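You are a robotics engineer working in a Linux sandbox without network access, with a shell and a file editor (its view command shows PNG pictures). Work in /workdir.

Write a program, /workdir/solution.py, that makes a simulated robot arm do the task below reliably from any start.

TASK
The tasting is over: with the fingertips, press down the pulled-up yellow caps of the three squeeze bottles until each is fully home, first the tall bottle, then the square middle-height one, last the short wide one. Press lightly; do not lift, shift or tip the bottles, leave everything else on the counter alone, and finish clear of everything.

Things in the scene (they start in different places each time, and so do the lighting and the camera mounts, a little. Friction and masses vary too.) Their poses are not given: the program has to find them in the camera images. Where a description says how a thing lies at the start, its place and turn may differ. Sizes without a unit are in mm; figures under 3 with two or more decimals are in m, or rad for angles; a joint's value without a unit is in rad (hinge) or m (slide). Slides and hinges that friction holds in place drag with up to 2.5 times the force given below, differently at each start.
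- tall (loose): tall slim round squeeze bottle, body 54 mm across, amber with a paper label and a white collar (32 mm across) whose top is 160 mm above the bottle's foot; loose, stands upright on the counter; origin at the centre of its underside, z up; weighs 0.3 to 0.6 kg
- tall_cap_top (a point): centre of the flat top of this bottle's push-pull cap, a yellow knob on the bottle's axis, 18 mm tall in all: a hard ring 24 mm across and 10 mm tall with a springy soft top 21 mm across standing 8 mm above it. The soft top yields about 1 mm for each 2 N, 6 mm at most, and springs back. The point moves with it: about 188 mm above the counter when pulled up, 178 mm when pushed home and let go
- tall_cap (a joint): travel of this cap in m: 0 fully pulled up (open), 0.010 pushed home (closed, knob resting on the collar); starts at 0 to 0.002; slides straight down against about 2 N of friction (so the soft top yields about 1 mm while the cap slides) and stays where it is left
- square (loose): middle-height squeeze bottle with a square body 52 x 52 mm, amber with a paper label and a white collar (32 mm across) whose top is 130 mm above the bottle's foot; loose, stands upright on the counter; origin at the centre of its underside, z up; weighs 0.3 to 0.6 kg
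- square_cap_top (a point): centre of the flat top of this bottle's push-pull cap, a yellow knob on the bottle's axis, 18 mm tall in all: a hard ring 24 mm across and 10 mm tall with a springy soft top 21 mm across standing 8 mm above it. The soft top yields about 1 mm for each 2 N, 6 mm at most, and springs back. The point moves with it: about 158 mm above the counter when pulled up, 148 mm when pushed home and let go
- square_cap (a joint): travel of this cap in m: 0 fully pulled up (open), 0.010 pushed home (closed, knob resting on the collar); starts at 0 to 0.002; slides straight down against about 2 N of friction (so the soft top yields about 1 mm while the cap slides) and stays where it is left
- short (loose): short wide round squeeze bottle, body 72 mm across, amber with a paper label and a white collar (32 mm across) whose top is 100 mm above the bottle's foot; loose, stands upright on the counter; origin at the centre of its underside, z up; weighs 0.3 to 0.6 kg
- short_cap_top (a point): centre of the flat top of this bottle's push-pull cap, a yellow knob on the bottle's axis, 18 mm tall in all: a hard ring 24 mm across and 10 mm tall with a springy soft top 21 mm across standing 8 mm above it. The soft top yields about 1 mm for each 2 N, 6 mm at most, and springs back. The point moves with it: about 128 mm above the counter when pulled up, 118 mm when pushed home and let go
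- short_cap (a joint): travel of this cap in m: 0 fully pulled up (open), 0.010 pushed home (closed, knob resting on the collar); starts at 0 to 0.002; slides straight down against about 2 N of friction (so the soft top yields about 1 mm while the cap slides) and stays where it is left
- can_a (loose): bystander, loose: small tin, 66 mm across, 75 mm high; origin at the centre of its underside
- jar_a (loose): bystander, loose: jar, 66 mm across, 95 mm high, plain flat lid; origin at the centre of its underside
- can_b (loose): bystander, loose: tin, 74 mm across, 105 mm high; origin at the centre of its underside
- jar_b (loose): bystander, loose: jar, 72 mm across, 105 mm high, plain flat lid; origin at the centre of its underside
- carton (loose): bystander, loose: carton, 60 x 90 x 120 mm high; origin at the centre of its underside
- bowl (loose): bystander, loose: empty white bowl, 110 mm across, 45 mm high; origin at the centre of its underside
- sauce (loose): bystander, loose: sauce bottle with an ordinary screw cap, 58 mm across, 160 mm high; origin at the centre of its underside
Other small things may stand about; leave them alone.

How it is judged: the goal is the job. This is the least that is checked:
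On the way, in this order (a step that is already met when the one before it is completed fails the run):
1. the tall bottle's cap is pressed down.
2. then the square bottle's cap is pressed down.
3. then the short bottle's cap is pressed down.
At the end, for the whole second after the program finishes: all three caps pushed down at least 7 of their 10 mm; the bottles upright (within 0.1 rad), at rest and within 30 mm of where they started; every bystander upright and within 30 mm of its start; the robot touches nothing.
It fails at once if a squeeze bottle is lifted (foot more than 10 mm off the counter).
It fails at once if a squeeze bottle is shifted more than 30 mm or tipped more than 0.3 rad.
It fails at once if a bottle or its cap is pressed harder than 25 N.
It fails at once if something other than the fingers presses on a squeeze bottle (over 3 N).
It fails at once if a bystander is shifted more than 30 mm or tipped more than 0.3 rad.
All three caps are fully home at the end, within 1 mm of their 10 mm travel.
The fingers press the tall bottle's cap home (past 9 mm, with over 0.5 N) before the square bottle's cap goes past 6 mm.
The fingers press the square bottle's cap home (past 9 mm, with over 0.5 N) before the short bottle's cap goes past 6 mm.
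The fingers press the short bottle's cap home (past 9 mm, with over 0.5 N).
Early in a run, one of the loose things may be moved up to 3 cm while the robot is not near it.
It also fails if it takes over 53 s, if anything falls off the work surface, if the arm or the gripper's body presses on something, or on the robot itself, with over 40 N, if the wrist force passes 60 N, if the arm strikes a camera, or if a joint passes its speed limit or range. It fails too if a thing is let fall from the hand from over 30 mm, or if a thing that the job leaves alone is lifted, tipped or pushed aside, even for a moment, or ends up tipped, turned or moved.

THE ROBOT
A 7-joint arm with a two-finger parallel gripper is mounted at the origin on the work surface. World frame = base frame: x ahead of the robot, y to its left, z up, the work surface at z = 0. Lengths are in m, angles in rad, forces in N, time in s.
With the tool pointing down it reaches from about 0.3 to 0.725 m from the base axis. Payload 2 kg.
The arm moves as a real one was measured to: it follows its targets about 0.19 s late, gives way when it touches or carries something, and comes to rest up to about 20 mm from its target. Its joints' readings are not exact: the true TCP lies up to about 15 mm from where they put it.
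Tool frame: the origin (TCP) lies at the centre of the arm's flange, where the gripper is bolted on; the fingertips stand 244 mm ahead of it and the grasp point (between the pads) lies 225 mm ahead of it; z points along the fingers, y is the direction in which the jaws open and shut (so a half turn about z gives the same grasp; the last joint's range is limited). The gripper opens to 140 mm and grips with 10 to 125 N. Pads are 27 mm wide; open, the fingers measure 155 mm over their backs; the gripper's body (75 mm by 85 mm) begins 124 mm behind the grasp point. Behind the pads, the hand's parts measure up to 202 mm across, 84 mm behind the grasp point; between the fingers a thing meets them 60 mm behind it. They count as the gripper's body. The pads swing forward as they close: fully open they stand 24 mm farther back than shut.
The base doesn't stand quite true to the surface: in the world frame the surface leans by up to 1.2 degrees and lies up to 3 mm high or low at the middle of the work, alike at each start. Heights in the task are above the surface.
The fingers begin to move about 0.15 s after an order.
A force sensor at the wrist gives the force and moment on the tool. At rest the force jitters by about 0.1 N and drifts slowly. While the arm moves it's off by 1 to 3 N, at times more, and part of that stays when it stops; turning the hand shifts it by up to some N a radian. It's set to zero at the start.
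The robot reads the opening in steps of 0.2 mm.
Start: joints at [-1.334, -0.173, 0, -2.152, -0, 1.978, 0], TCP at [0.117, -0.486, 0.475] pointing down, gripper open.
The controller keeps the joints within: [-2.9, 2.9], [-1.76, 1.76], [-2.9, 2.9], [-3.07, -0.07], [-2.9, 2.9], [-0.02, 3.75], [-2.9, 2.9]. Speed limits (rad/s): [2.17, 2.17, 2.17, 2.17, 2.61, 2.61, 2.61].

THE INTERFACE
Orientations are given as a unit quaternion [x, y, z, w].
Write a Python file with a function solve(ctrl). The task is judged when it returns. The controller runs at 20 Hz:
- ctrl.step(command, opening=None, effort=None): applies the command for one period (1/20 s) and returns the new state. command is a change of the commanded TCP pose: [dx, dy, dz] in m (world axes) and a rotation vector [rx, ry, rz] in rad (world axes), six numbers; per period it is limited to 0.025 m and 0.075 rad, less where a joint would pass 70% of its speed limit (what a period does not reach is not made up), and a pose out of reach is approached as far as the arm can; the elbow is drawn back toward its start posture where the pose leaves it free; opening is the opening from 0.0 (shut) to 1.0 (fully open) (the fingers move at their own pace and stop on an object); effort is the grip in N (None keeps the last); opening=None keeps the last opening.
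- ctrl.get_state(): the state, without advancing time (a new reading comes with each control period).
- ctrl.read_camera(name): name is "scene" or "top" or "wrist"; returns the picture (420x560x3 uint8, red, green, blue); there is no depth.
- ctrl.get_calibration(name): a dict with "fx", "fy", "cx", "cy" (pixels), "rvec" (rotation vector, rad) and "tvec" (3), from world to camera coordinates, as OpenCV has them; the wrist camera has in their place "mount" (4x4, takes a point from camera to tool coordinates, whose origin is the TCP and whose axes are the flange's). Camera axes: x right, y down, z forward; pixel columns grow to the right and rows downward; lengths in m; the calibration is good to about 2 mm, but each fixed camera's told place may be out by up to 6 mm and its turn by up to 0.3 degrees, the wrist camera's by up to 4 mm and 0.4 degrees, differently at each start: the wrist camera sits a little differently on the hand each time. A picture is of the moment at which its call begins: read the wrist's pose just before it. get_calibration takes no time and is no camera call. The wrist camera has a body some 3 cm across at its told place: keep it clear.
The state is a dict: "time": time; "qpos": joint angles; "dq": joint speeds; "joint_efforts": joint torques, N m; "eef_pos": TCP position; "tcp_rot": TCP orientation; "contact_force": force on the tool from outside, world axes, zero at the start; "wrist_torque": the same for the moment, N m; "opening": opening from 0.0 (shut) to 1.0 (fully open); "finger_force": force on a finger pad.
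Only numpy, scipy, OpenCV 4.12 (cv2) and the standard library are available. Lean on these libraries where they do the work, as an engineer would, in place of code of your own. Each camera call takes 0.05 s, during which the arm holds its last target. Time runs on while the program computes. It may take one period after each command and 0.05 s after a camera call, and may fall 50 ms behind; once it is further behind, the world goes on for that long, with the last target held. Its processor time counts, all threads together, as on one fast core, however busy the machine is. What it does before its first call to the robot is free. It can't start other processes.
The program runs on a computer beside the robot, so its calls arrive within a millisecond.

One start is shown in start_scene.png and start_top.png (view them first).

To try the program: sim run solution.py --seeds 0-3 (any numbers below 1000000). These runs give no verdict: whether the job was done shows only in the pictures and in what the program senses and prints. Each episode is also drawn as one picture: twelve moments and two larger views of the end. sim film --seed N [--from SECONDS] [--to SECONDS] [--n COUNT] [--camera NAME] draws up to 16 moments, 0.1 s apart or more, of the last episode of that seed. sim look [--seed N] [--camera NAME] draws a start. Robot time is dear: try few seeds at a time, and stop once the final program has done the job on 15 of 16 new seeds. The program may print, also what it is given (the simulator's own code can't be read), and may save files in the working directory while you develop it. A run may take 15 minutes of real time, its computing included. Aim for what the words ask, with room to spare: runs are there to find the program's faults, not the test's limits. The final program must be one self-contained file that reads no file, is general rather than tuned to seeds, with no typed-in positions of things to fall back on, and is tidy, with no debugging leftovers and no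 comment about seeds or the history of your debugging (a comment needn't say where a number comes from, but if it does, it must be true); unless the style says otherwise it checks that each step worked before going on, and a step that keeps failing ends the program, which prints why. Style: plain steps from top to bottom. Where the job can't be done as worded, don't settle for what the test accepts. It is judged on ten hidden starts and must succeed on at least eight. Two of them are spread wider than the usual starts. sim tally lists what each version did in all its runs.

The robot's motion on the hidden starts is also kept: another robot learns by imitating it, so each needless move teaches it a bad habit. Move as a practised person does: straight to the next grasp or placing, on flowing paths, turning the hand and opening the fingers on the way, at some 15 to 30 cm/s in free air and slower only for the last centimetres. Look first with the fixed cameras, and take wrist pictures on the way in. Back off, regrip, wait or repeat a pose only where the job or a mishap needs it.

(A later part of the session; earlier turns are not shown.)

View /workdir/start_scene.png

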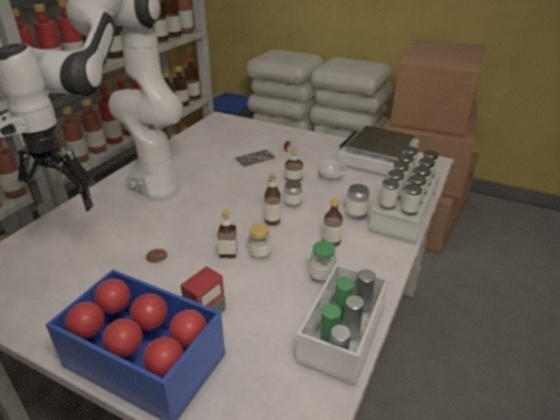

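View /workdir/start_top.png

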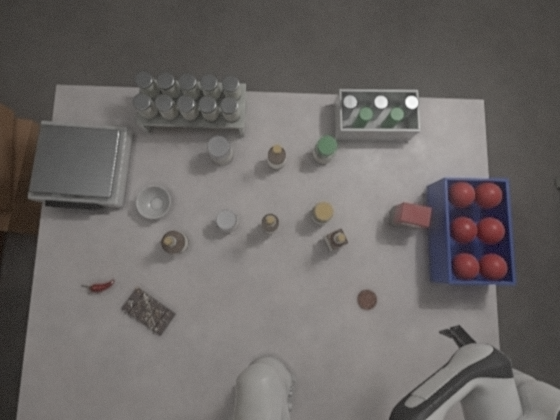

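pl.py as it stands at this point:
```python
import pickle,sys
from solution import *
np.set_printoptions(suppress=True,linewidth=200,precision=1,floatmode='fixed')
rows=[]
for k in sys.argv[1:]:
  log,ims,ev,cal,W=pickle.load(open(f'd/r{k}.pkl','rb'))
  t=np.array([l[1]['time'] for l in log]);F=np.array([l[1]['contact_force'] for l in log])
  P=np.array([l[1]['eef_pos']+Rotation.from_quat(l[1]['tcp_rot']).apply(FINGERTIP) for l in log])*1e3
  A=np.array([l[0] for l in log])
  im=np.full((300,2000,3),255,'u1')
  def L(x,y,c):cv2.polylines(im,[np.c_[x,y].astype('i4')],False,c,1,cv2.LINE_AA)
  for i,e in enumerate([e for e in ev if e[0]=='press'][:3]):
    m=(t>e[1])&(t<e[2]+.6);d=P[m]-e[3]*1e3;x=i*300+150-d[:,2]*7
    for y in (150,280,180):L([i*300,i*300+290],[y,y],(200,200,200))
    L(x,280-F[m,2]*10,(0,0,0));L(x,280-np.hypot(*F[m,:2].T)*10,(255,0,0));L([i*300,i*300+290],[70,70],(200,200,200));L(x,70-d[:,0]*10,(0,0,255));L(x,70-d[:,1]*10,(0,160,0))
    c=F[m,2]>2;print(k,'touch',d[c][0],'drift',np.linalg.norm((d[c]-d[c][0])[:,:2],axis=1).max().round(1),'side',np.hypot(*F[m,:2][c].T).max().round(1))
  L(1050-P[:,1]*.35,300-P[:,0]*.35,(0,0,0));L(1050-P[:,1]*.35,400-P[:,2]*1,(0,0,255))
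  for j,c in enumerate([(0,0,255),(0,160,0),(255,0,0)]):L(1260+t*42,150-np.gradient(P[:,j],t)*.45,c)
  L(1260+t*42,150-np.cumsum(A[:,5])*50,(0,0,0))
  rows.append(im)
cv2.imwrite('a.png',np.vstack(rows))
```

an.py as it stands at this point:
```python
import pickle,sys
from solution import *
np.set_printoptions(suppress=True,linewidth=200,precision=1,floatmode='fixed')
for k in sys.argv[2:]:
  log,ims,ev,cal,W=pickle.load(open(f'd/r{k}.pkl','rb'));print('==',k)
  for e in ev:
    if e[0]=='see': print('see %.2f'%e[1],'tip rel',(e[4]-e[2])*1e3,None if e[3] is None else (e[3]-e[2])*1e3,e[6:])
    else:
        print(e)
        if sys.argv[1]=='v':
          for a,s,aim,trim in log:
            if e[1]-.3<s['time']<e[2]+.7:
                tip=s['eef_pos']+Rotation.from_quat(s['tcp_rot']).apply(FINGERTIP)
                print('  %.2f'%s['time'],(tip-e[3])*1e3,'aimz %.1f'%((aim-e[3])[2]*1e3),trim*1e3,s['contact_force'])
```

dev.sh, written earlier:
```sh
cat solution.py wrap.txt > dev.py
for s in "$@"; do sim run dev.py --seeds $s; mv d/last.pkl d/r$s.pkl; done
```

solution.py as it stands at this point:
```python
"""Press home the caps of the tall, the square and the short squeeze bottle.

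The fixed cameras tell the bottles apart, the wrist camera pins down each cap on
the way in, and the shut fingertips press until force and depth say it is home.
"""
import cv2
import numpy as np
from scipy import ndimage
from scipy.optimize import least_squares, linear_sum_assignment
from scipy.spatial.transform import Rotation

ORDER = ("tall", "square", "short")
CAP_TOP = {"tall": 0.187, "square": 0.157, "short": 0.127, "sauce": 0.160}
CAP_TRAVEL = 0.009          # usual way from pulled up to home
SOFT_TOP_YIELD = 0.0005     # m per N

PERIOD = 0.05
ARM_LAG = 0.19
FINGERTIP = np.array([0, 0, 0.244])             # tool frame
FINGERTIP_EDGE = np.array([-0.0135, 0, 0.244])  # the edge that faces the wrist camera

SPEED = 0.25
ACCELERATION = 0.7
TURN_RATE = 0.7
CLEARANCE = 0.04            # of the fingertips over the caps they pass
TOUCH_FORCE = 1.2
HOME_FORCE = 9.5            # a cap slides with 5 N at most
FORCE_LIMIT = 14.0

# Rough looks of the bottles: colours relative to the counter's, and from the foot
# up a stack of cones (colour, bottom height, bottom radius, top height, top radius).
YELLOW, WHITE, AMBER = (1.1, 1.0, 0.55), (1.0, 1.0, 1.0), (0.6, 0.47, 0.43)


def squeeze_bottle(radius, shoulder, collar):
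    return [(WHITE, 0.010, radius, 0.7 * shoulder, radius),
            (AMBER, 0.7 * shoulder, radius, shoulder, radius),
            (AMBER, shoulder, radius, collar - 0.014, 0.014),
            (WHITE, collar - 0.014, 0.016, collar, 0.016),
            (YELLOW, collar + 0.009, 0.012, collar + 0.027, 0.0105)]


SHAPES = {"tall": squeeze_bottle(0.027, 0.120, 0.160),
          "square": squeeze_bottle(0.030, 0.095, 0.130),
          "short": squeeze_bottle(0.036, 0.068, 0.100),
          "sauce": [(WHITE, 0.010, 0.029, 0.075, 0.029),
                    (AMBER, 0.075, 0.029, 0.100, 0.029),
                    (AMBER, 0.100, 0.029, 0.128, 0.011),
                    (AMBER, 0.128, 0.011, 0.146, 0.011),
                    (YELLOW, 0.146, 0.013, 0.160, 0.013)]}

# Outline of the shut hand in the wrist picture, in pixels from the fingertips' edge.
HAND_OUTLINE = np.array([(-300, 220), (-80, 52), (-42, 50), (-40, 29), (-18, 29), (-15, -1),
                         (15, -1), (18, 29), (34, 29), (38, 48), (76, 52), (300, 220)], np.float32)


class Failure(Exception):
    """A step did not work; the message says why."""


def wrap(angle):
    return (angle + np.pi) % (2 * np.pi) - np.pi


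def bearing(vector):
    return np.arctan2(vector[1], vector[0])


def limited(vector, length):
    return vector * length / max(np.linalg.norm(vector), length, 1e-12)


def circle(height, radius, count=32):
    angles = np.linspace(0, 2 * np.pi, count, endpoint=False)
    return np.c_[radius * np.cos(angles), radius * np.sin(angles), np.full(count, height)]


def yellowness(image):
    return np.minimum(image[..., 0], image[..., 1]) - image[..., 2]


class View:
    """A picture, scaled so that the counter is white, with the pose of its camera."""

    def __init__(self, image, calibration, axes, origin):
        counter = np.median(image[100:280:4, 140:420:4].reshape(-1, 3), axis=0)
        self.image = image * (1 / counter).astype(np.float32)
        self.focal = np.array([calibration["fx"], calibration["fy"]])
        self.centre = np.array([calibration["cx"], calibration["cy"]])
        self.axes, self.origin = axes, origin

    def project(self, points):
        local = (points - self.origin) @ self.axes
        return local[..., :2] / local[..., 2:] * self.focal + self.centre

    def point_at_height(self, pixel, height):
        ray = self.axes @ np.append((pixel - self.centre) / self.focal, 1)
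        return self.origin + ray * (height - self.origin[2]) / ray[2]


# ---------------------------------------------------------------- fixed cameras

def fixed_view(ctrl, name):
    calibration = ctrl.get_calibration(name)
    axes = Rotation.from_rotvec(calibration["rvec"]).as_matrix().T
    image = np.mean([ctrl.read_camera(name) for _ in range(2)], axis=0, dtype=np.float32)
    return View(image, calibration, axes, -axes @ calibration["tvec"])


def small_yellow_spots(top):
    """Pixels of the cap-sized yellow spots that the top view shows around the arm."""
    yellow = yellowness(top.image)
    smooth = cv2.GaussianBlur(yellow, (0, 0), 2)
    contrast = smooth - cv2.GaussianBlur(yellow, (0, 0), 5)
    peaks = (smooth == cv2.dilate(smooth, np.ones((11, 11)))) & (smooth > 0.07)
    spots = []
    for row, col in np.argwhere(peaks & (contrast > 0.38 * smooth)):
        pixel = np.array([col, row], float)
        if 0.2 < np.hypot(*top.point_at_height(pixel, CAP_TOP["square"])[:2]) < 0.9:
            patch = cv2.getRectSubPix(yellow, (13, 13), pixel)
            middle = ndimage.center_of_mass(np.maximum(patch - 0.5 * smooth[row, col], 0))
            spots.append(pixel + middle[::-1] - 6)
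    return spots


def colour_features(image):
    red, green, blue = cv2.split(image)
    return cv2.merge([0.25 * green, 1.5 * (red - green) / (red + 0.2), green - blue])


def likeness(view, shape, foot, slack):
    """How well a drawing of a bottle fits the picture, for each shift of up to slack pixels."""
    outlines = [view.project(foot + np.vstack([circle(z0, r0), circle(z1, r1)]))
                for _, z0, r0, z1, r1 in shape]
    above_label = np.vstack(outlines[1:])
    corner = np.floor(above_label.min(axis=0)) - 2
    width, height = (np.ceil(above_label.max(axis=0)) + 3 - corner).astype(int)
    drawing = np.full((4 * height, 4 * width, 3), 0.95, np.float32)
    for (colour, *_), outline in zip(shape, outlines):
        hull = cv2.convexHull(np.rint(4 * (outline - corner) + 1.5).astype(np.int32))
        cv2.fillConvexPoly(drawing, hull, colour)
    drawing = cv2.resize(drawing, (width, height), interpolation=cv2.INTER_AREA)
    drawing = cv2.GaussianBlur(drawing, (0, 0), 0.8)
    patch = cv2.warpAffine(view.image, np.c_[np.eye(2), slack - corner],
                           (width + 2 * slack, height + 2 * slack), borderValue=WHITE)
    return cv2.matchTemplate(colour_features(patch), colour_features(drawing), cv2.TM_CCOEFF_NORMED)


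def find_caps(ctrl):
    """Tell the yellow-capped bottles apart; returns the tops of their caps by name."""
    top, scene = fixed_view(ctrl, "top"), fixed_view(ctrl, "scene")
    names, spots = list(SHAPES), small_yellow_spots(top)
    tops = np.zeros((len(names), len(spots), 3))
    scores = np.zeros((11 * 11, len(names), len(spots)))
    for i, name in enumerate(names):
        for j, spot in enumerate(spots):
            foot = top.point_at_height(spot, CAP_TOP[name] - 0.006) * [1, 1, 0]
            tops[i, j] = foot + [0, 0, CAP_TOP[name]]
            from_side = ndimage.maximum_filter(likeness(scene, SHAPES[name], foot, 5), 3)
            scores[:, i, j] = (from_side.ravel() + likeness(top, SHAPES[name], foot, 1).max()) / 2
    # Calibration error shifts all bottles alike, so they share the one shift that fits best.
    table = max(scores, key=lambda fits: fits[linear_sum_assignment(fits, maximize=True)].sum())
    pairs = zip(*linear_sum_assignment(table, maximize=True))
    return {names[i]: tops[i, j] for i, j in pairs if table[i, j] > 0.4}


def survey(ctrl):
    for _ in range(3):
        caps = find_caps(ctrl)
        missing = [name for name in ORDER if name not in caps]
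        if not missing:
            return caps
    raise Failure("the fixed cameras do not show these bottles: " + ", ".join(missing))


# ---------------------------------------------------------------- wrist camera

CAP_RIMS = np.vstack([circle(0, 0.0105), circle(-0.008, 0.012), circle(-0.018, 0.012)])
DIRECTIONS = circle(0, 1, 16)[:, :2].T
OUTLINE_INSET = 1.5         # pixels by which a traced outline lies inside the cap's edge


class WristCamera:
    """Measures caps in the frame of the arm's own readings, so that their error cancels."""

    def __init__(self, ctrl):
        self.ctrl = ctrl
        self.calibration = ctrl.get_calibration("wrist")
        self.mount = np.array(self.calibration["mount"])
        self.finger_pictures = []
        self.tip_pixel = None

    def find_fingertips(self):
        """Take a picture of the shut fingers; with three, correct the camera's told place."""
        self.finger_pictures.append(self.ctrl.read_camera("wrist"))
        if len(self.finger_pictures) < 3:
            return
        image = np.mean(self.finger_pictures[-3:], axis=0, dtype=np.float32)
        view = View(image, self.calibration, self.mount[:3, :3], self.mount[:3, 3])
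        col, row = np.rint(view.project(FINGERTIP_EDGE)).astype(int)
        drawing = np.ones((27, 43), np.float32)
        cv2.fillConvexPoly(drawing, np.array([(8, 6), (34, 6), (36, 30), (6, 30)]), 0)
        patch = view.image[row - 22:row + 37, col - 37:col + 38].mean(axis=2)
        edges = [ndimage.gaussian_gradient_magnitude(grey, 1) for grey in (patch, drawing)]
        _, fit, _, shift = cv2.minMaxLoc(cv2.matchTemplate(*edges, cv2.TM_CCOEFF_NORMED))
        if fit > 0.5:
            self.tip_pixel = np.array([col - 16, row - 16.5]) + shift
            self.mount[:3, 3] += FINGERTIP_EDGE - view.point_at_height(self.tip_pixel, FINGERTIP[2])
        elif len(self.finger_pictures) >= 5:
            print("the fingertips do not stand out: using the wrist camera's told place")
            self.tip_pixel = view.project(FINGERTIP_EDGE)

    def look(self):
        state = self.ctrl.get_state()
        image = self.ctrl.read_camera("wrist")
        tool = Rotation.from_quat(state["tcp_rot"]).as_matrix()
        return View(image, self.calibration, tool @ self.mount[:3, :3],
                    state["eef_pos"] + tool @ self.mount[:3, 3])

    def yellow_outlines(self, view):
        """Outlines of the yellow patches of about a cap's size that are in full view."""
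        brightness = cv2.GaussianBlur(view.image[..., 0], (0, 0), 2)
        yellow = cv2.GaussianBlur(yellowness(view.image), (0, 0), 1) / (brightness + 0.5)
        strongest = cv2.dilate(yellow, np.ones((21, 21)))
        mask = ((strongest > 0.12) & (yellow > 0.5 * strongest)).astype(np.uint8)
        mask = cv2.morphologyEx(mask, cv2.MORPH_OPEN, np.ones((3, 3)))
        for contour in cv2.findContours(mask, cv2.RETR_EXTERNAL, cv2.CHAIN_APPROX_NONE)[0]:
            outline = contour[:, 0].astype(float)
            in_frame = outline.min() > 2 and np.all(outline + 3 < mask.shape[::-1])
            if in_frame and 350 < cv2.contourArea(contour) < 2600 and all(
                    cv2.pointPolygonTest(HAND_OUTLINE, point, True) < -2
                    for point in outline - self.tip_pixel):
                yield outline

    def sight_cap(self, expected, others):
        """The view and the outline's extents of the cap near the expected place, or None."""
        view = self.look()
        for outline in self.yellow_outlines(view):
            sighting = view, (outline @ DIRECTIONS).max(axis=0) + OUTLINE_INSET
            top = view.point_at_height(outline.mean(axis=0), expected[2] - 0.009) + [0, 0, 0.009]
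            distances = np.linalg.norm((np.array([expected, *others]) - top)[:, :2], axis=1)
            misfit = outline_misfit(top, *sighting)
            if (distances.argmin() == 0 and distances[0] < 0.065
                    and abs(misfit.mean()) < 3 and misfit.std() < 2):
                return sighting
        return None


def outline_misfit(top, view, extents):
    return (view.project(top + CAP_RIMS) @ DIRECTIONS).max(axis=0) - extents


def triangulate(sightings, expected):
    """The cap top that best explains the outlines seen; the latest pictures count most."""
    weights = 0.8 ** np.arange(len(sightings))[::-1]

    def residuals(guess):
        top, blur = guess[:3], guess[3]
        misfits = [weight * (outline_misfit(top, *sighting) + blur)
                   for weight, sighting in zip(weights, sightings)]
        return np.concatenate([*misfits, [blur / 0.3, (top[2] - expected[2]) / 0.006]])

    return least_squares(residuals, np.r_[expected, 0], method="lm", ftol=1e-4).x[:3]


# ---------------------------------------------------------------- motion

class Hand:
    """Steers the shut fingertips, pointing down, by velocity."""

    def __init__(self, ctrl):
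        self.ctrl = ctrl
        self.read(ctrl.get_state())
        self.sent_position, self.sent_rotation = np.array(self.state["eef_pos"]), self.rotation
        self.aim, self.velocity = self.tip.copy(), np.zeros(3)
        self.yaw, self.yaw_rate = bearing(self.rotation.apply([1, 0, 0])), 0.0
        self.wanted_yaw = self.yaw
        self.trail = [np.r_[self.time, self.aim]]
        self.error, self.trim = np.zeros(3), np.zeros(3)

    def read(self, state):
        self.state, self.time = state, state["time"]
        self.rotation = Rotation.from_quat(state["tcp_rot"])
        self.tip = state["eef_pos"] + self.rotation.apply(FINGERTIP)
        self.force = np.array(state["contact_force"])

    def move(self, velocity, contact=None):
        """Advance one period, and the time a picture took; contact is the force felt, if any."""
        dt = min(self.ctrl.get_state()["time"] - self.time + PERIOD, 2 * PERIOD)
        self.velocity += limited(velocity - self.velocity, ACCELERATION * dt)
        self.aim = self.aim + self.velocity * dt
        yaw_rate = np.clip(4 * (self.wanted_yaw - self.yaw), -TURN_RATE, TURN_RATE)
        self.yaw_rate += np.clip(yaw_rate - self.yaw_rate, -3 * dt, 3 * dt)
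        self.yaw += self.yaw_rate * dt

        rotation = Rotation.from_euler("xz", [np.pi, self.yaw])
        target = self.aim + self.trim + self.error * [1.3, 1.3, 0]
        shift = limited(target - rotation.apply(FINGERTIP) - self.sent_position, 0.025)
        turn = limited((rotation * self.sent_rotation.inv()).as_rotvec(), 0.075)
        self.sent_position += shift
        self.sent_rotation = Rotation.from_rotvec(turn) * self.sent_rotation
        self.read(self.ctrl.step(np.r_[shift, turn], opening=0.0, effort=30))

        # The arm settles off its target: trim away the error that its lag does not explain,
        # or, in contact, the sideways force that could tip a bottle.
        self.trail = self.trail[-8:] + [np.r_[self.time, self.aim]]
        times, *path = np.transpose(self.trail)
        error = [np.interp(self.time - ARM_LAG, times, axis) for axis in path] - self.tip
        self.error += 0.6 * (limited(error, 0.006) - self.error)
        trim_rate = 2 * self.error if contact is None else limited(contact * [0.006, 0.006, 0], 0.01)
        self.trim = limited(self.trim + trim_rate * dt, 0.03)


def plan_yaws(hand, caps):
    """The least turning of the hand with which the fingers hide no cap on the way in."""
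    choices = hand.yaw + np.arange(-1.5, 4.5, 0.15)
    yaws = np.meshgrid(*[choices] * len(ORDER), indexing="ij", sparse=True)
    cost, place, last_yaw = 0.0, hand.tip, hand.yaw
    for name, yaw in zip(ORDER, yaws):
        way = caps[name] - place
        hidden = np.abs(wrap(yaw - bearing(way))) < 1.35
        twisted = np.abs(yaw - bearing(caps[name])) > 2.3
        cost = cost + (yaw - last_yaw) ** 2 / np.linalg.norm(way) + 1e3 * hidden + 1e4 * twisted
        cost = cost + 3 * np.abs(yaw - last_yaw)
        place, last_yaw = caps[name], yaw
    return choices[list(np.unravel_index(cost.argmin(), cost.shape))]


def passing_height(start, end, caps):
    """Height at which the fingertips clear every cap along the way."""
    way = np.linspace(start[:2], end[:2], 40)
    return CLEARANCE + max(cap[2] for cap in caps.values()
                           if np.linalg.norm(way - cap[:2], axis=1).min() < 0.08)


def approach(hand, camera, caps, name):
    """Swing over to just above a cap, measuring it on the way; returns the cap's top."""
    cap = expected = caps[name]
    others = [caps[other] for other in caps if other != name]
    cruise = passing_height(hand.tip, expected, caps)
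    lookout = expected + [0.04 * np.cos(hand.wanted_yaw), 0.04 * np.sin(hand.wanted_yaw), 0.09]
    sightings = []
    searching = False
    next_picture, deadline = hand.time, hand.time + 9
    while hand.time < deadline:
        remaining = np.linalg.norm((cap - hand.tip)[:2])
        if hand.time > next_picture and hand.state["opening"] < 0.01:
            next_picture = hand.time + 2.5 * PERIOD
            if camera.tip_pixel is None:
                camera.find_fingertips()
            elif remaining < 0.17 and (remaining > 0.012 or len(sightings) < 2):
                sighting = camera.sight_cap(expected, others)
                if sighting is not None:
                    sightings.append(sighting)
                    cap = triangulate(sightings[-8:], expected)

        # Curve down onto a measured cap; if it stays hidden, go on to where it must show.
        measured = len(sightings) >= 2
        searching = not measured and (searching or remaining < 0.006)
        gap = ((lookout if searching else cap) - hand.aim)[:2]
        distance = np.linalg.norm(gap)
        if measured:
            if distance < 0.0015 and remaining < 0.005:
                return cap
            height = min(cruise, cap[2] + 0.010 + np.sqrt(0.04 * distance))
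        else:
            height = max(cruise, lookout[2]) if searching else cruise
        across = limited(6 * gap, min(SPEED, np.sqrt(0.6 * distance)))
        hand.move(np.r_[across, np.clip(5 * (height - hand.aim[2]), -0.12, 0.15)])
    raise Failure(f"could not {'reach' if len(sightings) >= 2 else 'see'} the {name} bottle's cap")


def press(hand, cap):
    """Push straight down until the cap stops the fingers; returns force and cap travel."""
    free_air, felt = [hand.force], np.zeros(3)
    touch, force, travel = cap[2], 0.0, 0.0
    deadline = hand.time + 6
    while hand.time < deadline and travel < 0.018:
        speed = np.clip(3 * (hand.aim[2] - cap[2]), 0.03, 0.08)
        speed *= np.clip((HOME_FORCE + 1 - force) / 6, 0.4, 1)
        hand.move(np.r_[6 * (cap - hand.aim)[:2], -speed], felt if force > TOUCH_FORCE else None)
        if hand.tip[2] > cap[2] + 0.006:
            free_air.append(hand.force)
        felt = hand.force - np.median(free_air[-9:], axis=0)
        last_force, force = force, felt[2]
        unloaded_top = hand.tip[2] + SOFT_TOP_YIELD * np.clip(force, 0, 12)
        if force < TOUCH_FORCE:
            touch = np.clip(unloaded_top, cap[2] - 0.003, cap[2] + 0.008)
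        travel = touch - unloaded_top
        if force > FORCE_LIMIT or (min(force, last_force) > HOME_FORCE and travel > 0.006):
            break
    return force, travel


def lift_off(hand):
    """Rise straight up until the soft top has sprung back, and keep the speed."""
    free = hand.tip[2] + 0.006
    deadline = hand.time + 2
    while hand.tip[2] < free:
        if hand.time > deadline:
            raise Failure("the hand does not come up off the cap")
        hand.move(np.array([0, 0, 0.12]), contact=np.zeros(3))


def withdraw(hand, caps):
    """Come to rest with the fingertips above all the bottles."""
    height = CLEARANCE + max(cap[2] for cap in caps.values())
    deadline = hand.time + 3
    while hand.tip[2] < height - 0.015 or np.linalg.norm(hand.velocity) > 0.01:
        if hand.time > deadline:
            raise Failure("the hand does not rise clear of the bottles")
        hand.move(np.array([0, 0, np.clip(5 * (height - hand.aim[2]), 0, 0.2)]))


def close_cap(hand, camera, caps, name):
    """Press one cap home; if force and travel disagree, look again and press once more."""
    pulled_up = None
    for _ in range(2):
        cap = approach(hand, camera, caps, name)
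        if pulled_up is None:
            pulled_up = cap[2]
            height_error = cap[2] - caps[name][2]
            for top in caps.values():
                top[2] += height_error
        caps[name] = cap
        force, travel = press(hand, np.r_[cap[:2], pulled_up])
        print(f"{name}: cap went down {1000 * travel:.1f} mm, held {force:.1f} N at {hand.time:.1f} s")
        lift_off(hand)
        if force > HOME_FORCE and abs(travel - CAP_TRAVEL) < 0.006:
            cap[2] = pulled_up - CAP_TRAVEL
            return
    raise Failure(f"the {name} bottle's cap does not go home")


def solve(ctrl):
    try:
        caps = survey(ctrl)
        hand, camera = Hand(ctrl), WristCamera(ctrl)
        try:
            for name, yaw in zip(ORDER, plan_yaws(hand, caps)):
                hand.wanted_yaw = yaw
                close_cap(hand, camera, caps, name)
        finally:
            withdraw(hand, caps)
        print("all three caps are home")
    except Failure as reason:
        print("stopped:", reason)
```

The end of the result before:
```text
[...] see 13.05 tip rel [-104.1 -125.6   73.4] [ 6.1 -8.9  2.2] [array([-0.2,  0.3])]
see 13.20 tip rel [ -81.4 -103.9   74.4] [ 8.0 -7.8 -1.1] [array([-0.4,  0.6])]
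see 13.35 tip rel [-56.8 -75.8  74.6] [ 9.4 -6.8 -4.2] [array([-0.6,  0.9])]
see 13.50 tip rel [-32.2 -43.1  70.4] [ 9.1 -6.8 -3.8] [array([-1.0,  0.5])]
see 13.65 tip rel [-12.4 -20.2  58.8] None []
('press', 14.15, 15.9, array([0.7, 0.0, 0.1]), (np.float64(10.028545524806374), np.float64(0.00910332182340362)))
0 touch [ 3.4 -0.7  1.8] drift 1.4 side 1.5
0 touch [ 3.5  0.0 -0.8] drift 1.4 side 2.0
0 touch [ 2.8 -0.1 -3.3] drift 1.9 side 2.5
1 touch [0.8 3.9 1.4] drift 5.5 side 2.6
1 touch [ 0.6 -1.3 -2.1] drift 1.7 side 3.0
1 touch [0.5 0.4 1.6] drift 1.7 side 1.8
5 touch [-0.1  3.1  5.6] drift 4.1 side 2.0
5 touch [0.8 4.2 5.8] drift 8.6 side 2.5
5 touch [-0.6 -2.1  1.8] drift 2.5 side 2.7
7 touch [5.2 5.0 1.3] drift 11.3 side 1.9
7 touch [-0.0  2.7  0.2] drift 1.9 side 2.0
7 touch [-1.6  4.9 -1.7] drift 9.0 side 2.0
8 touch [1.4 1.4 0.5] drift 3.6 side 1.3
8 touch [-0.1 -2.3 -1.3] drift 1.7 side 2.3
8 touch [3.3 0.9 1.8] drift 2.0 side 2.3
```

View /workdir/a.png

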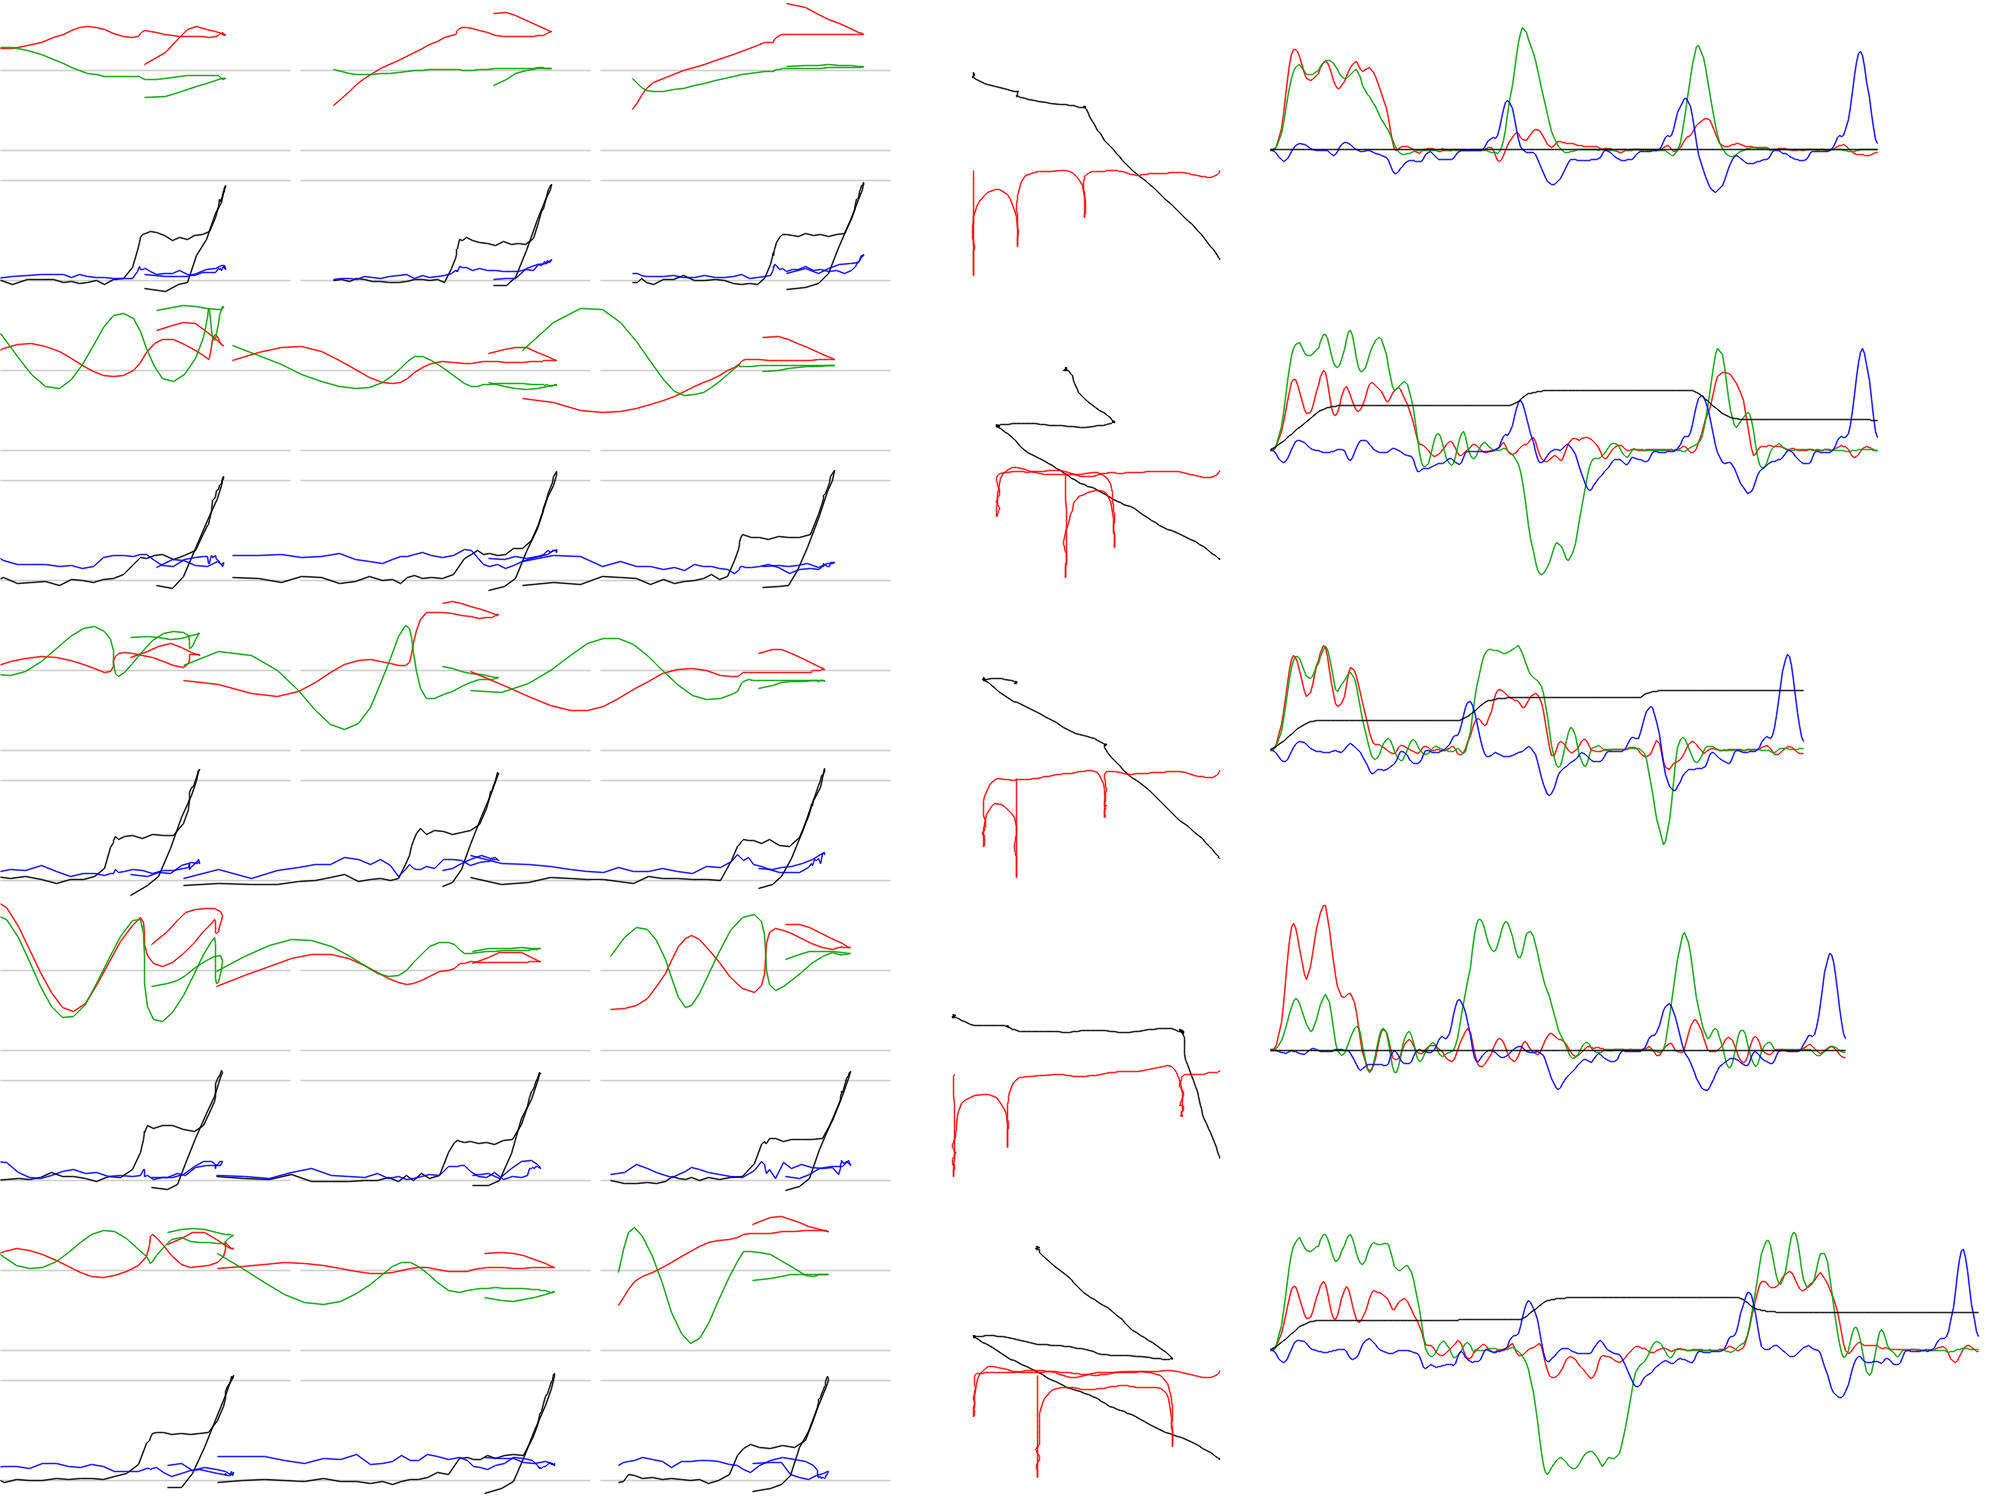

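```bash
cd /workdir; python3 - <<'E'
s=open('solution.py').read()
def r(a,b):
    global s
    assert a in s,a
    s=s.replace(a,b)
r('''        rotation = Rotation.from_euler("xz", [np.pi, self.yaw])
        target = self.aim + self.trim + self.error * [1.3, 1.3, 0]
''','''        # The joints stick most when reaching in or out, so that direction gets an extra push.
        outward = np.r_[self.aim[:2], 0] / np.linalg.norm(self.aim[:2])
        target = self.aim + self.trim + 0.6 * (self.error @ outward) * outward
        rotation = Rotation.from_euler("xz", [np.pi, self.yaw])
''')
r('''        self.error += 0.6 * (limited(error, 0.006) - self.error)
''','''        care = 1 / (1 + (np.linalg.norm(self.velocity) / 0.15) ** 2)
        self.error = care * limited(error, 0.006)
''')
r("        self.error, self.trim","        self.error, self.trim")
r("cap[2] + 0.010 + np.sqrt","cap[2] + 0.012 + np.sqrt")
r("hand.tip[2] > cap[2] + 0.006","hand.tip[2] > cap[2] + 0.008")
open('solution.py','w').write(s)
E
sh dev.sh 5 7 6 11; python3 pl.py 5 7 6 11
```

View /workdir/a.png

```text
seed 5: ran (14.5 s)
  peaks (forces smoothed over 0.04 s; joint_speed as a share of its limit): {'wrist_N': 11.38, 'joint_speed': 0.3}
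  printed:
    tall: cap went down 8.3 mm, held 10.2 N at 4.3 s
    square: cap went down 8.6 mm, held 10.2 N at 8.8 s
    short: cap went down 10.2 mm, held 10.5 N at 12.0 s
    all three caps are home
    mount fix [ 2.3  1.  -0. ] [268.  217.5]
seed 5 drawn, picture: /workdir/pics/film_19_5.png
1 run
seed 7: ran (15.4 s)
  peaks (forces smoothed over 0.04 s; joint_speed as a share of its limit): {'wrist_N': 11.38, 'joint_speed': 0.21}
  printed:
    tall: cap went down 8.8 mm, held 10.2 N at 4.0 s
    square: cap went down 9.2 mm, held 9.9 N at 9.1 s
    short: cap went down 9.1 mm, held 9.7 N at 12.8 s
    all three caps are home
    mount fix [-2.1 -1.2  0. ] [264.  225.5]
seed 7 drawn, picture: /workdir/pics/film_20_7.png
1 run
seed 6: ran (15.8 s)
  peaks (forces smoothed over 0.04 s; joint_speed as a share of its limit): {'wrist_N': 11.6, 'joint_speed': 0.36}
  printed:
    tall: cap went down 9.6 mm, held 10.0 N at 4.7 s
    square: cap went down 9.7 mm, held 10.2 N at 9.6 s
    short: cap went down 9.4 mm, held 10.1 N at 13.2 s
    all three caps are home
    mount fix [-2.7  1.   0. ] [268.  226.5]
seed 6 drawn, picture: /workdir/pics/film_21_6.png
1 run
seed 11: ran (16.8 s)
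  peaks (forces smoothed over 0.04 s; joint_speed as a share of its limit): {'wrist_N': 10.8, 'joint_speed': 0.43}
  printed:
    tall: cap went down 9.7 mm, held 10.0 N at 5.5 s
    square: cap went down 9.8 mm, held 10.1 N at 10.2 s
    short: cap went down 11.1 mm, held 10.1 N at 14.2 s
    all three caps are home
    mount fix [-3.8  1.5 -0. ] [269.  228.5]
seed 11 drawn, picture: /workdir/pics/film_22_11.png
1 run
5 touch [1.7 0.9 5.1] drift 2.0 side 1.8
5 touch [ 0.5 -3.0  5.3] drift 4.1 side 2.9
5 touch [-2.2 -0.4  2.1] drift 2.5 side 3.0
7 touch [ 0.2 -1.2  1.0] drift 3.5 side 1.9
7 touch [-0.0  0.7 -0.6] drift 1.4 side 2.2
7 touch [ 2.0  0.6 -1.2] drift 1.2 side 1.8
6 touch [-0.1 -2.7  0.3] drift 2.4 side 2.7
6 touch [ 1.9  0.3 -2.0] drift 1.7 side 3.8
6 touch [-1.2  0.4 -3.3] drift 1.5 side 4.5
11 touch [0.8 1.8 2.4] drift 2.9 side 1.3
11 touch [ 3.0  0.4 -2.4] drift 0.9 side 1.8
11 touch [-1.4  1.6 -2.0] drift 1.5 side 1.8
```

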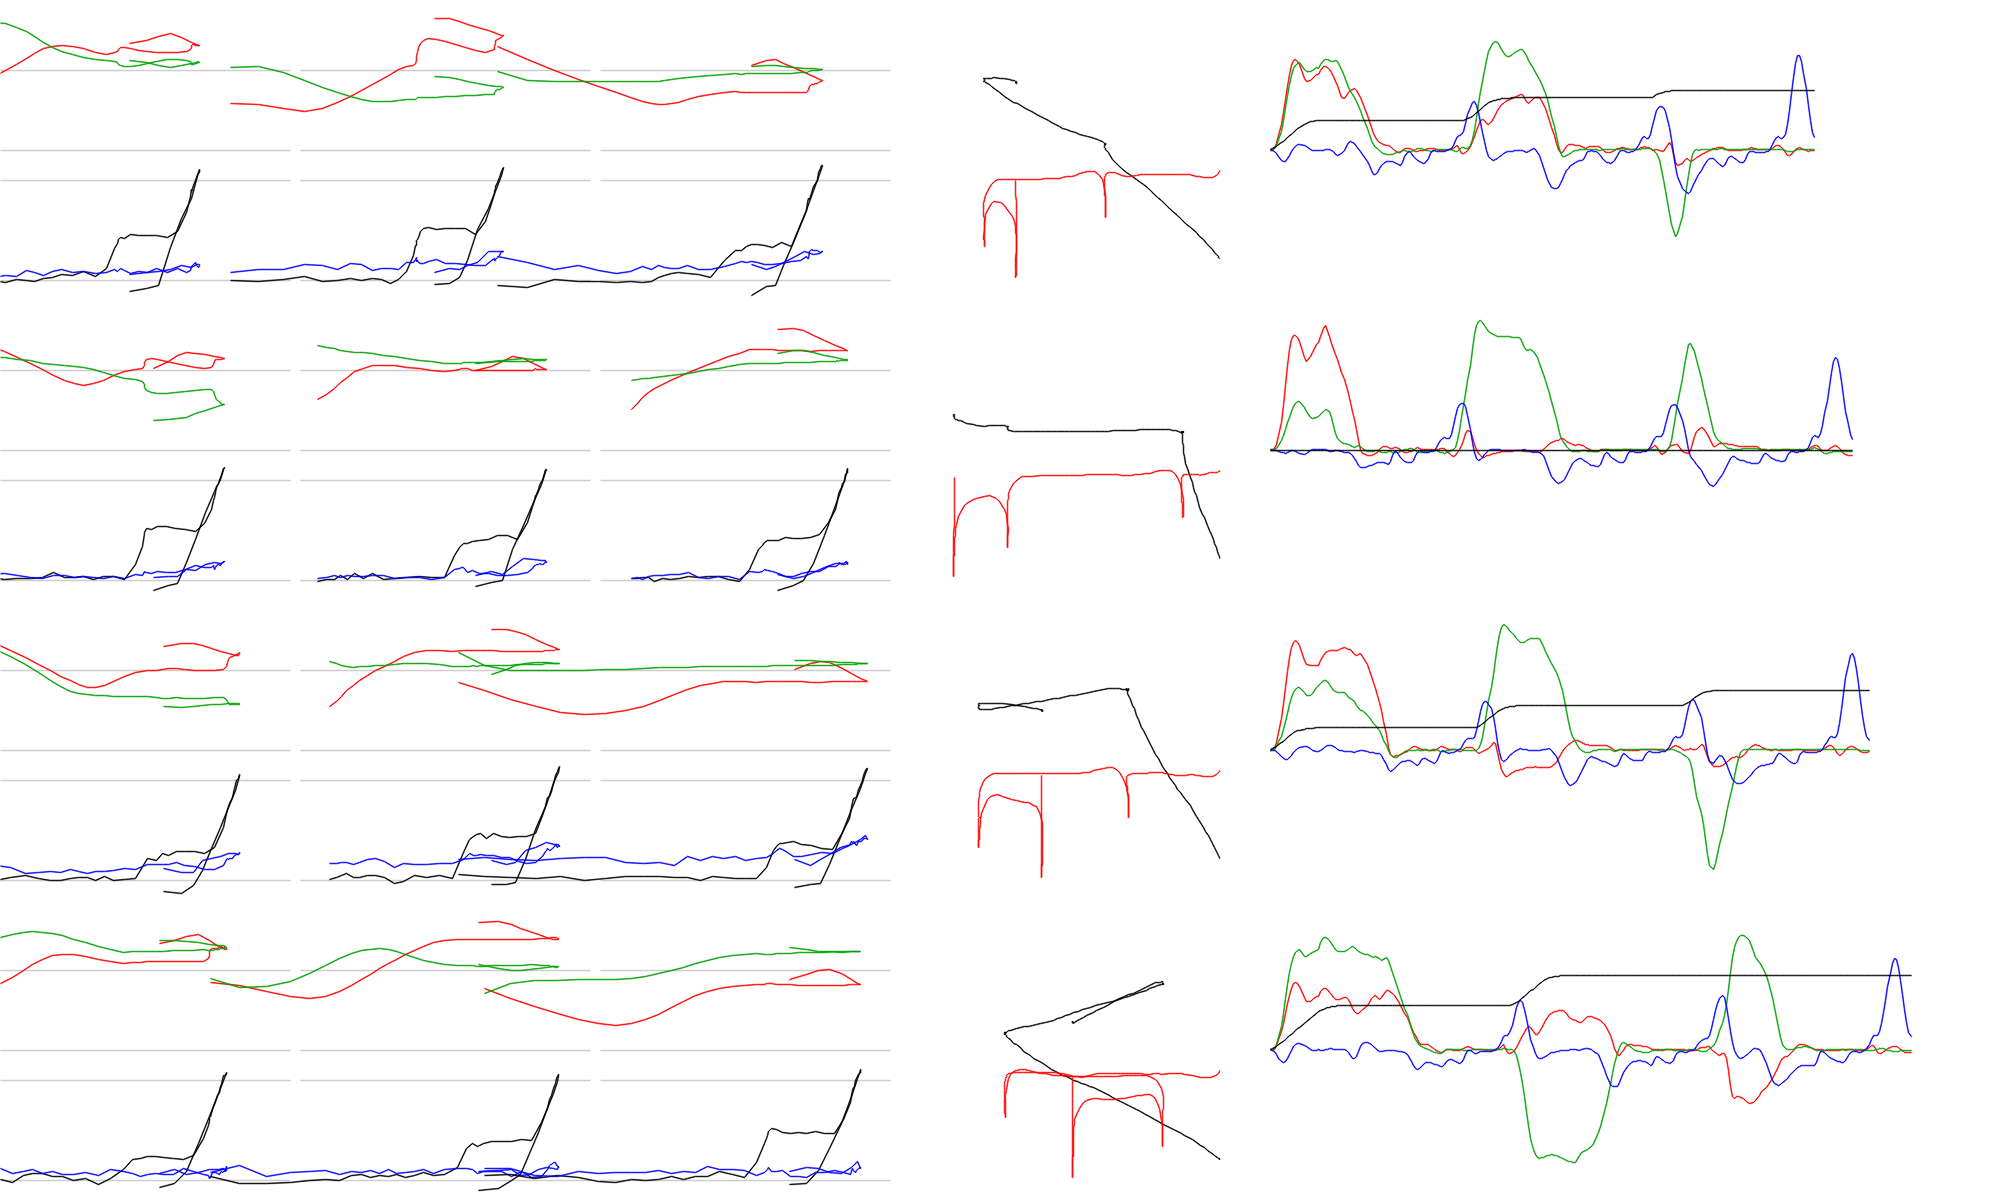

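```bash
cd /workdir; python3 - <<'E'
s=open('solution.py').read()
def r(a,b):
    global s
    assert a in s,a
    s=s.replace(a,b)
r('''def circle(''','''def away_from_base(point):
    return np.r_[point[:2], 0] / np.linalg.norm(point[:2])


def circle(''')
r("outward = np.r_[self.aim[:2], 0] / np.linalg.norm(self.aim[:2])","outward = away_from_base(self.aim)")
r('''        hand.move(np.r_[6 * (cap - hand.aim)[:2], -speed]''','''        centre = cap - OUTWARD_CREEP * force * away_from_base(cap)
        hand.move(np.r_[6 * (centre - hand.aim)[:2], -speed]''')
r("ARM_LAG = 0.19\n","ARM_LAG = 0.19\nOUTWARD_CREEP = 0.0003      # m per N by which the fingertips give way outward as they press\n")
r('''            height_error = cap[2] - caps[name][2]
            for top in caps.values():
                top[2] += height_error
''','''            # The arm's reading error is much the same at the other bottles.
            offset = cap - caps[name]
            for top in caps.values():
                top += np.r_[limited(offset[:2], 0.015), offset[2]]
''')
open('solution.py','w').write(s)
E
cat > inj.txt <<'E'

_ap,_pr,_n=approach,press,[]
def approach(hand,camera,caps,name):
    if name not in _n:
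        _n.append(name);a=hand.wanted_yaw+{'tall':0,'square':1.6,'short':0}[name]
        caps[name]=caps[name]+.03*np.array([np.cos(a),np.sin(a),0])
    return _ap(hand,camera,caps,name)
def press(hand,cap):
    global FORCE_LIMIT
    FORCE_LIMIT=14.
    if _n[-1]=='square': _n.append('x');FORCE_LIMIT=2.
    return _pr(hand,cap)
E
cat solution.py inj.txt wrap.txt > dev2.py; for s in 4 9; do sim run dev2.py --seeds $s; mv d/last.pkl d/r$s.pkl; done; sh dev.sh 5; python3 an.py s 4 9; python3 pl.py 4 9 5
```

```text
seed 4: ran (21.1 s)
  peaks (forces smoothed over 0.04 s; joint_speed as a share of its limit): {'wrist_N': 14.34, 'joint_speed': 0.44}
  printed:
    tall: cap went down 8.3 mm, held 10.2 N at 5.6 s
    square: cap went down 1.8 mm, held 2.1 N at 8.9 s
    square: cap went down 5.4 mm, held 14.4 N at 14.3 s
    short: cap went down 10.2 mm, held 10.1 N at 18.6 s
    all three caps are home
    mount fix [ 0.1 -0.1 -0. ] [266.  221.5]
seed 4 drawn, picture: /workdir/pics/film_23_4.png
1 run
seed 9: ran (18.0 s)
  peaks (forces smoothed over 0.04 s; joint_speed as a share of its limit): {'wrist_N': 11.05, 'joint_speed': 0.21}
  printed:
    tall: cap went down 9.9 mm, held 10.5 N at 4.5 s
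    square: cap went down 0.3 mm, held 2.5 N at 7.8 s
    square: cap went down 8.0 mm, held 10.8 N at 11.3 s
    short: cap went down 9.5 mm, held 10.2 N at 15.4 s
    all three caps are home
    mount fix [-1.   1.5 -0. ] [269.  223.5]
seed 9 drawn, picture: /workdir/pics/film_24_9.png
1 run
seed 5: ran (14.25 s)
  peaks (forces smoothed over 0.04 s; joint_speed as a share of its limit): {'wrist_N': 11.11, 'joint_speed': 0.28}
  printed:
    tall: cap went down 8.3 mm, held 10.2 N at 4.3 s
    square: cap went down 8.5 mm, held 10.1 N at 8.7 s
    short: cap went down 10.1 mm, held 10.0 N at 11.8 s
    all three caps are home
    mount fix [ 2.3  1.  -0. ] [268.  217.5]
seed 5 drawn, picture: /workdir/pics/film_25_5.png
1 run
== 4
see 3.35 tip rel [ -73.6 -113.8   41.0] [-14.9   4.7   2.0] [array([-0.1,  0.3])]
see 3.50 tip rel [-56.9 -83.3  41.0] [-14.8   4.7   1.8] [array([-0.1,  0.3])]
see 3.65 tip rel [-43.4 -55.0  40.3] [-14.7   4.7   1.8] [array([0.1, 0.4])]
see 3.80 tip rel [-32.4 -28.7  39.5] [-14.9   4.7   2.1] [array([-0.1,  0.4])]
see 3.95 tip rel [-23.2  -7.9  38.7] None []
('press', 4.1, 5.6, array([0.5, 0.2, 0.2]), (np.float64(10.211062820695341), np.float64(0.008259774893037836)))
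see 6.70 tip rel [-55.4 156.8  66.7] None []
see 6.85 tip rel [-44.7 120.5  64.9] [ 39.1 -44.2   0.7] [array([-0.0,  0.3])]
see 7.00 tip rel [-37.7  89.0  62.0] [ 37.3 -42.4   3.5] [array([0.3, 0.4])]
see 7.15 tip rel [-25.6  59.0  61.2] [ 35.8 -41.1   6.0] [array([0.5, 0.5])]
see 7.30 tip rel [-6.8 28.0 61.3] [ 35.5 -40.7   6.8] [array([0.4, 0.6])]
see 7.45 tip rel [10.3  0.2 60.0] [ 35.3 -40.6   7.0] [array([0.4, 0.4])]
see 7.60 tip rel [ 23.1 -20.6  56.4] None []
('press', 8.15, 8.95, array([ 0.6, -0.0,  0.2]), (np.float64(2.1371420555073657), np.float64(0.0017739009455519927)))
see 9.50 tip rel [ 7.5 -0.0 10.3] None []
see 9.65 tip rel [ 8.6 -0.1 28.3] None []
see 9.80 tip rel [ 8.2 -0.2 38.6] None []
see 9.95 tip rel [ 7.1 -0.2 40.1] None []
see 10.10 tip rel [ 6.5 -0.2 39.9] None []
see 10.25 tip rel [ 6.1 -0.2 40.0] None []
see 10.40 tip rel [ 5.6 -0.2 41.0] None []
see 10.55 tip rel [ 4.9 -0.1 42.7] None []
see 10.70 tip rel [ 5.4 -0.2 49.9] None []
see 10.85 tip rel [12.8  1.6 70.0] [-0.1 -0.7 -3.2] [array([0.2, 0.3])]
see 11.00 tip rel [24.2  5.4 88.0] [-0.4 -1.0 -1.9] [array([0.1, 0.3])]
see 11.15 tip rel [31.9  7.5 92.5] [-0.2 -1.0 -2.6] [array([0.2, 0.2])]
see 11.30 tip rel [32.2  7.6 87.2] [-0.3 -0.9 -2.6] [array([0.2, 0.3])]
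see 11.45 tip rel [23.4  6.9 74.1] [-0.3 -0.9 -2.8] [array([0.2, 0.4])]
see 11.60 tip rel [13.6  4.3 54.4] [-0.3 -0.7 -3.1] [array([0.1, 0.5])]
('press', 11.8, 14.35, array([ 0.6, -0.0,  0.2]), (np.float64(14.385547766256579), np.float64(0.005433000029915369)))
see 15.65 tip rel [ 82.4 103.7  62.2] [-16.2 -12.5  -3.8] [array([0.2, 0.5])]
see 15.80 tip rel [56.0 75.8 61.3] [-15.9 -12.2  -2.6] [array([0.2, 0.5])]
see 15.95 tip rel [33.3 52.1 61.4] [-15.8 -11.9  -1.5] [array([0.0, 0.4])]
see 16.10 tip rel [12.8 30.0 61.1] [-15.7 -12.0  -1.5] [array([-0.1,  0.4])]
see 16.25 tip rel [-3.3 12.0 56.8] [-15.7 -12.0  -1.2] [array([-0.3,  0.3])]
('press', 17.05, 18.6, array([ 0.5, -0.2,  0.1]), (np.float64(10.112127518618196), np.float64(0.010212435717319918)))
== 9
see 1.85 tip rel [-149.2  -68.8   40.5] [-4.6 16.3 -0.6] [array([0.0, 0.4])]
see 2.00 tip rel [-116.2  -51.3   40.0] [-7.8 16.1  4.4] [array([0.2, 0.4])]
see 2.15 tip rel [-86.1 -34.3  38.9] [-8.5 16.2  5.6] [array([0.2, 0.5])]
see 2.30 tip rel [-57.3 -15.7  38.2] [-9.4 16.3  7.2] [array([0.2, 0.4])]
see 2.45 tip rel [-33.0  -0.1  37.9] [-9.9 16.3  8.3] [array([0.2, 0.4])]
('press', 2.65, 4.45, array([ 0.5, -0.2,  0.2]), (np.float64(10.4788660370034), np.float64(0.009862523492904562)))
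see 6.00 tip rel [ -40.6 -138.4   61.8] [-19.9 -30.2  -3.8] [array([0.2, 0.4])]
see 6.15 tip rel [ -35.0 -102.6   60.3] [-20.6 -30.8   0.9] [array([0.2, 0.3])]
see 6.30 tip rel [-29.4 -72.7  59.5] [-21.0 -31.0   3.1] [array([0.1, 0.4])]
see 6.45 tip rel [-27.6 -49.7  55.3] [-21.3 -31.0   4.0] [array([0.0, 0.4])]
('press', 6.85, 7.75, array([0.6, 0.0, 0.2]), (np.float64(2.5420830725227757), np.float64(0.000326782249974511)))
see 8.30 tip rel [ 6.6 -1.7  7.9] None []
see 8.45 tip rel [ 7.9 -3.6 26.1] None []
see 8.60 tip rel [  9.3 -13.3  47.6] [ 0.2 -0.8 -4.1] [array([0.3, 0.3])]
see 8.75 tip rel [ 12.6 -29.6  69.1] [ 0.3 -1.2 -5.5] [array([0.1, 0.3])]
see 8.90 tip rel [ 14.8 -40.4  82.0] [ 0.3 -0.5 -2.7] [array([0.1, 0.4])]
see 9.05 tip rel [ 14.7 -40.3  83.7] [ 0.3 -0.4 -2.3] [array([0.2, 0.2])]
see 9.20 tip rel [  9.5 -30.0  77.4] [ 0.2 -0.4 -3.7] [array([0.2, 0.5])]
see 9.35 tip rel [  3.3 -14.1  62.4] [ 0.1 -0.6 -5.0] [array([0.1, 0.4])]
('press', 9.5, 11.3, array([0.6, 0.0, 0.2]), (np.float64(10.755240458301365), np.float64(0.008026079937730884)))
see 12.10 tip rel [ -16.1 -168.4   49.9] None []
see 12.25 tip rel [ -14.5 -145.9   62.5] None []
see 12.40 tip rel [ -15.1 -111.3   65.5] [13.3 21.1 -4.5] [array([0.2, 0.5])]
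see 12.55 tip rel [-14.6 -71.3  63.2] [12.4 20.1 -0.3] [array([0.5, 0.5])]
see 12.70 tip rel [-10.3 -35.5  60.9] [11.9 19.8  1.6] [array([0.3, 0.3])]
see 12.85 tip rel [-3.6 -7.8 57.9] [11.7 19.8  1.9] [array([0.1, 0.3])]
see 13.00 tip rel [ 2.8 11.1 50.5] None []
('press', 13.6, 15.45, array([0.6, 0.2, 0.1]), (np.float64(10.189097635611402), np.float64(0.009480119220781097)))
4 touch [1.5 2.3 6.7] drift 2.4 side 1.7
4 touch [2.6 0.2 0.2] drift 0.0 side 2.4
4 touch [-3.2  0.2 -5.7] drift 0.5 side 3.3
9 touch [ 0.7 -0.4  0.5] drift 2.5 side 1.9
9 touch [ 0.3 -0.9 -4.1] drift 0.0 side 0.6
9 touch [-0.7 -0.0 -7.4] drift 1.1 side 2.3
5 touch [1.7 0.9 5.1] drift 1.1 side 1.5
5 touch [ 0.8 -3.0  5.4] drift 3.6 side 2.9
5 touch [-2.1 -0.3  3.3] drift 1.4 side 3.4
```

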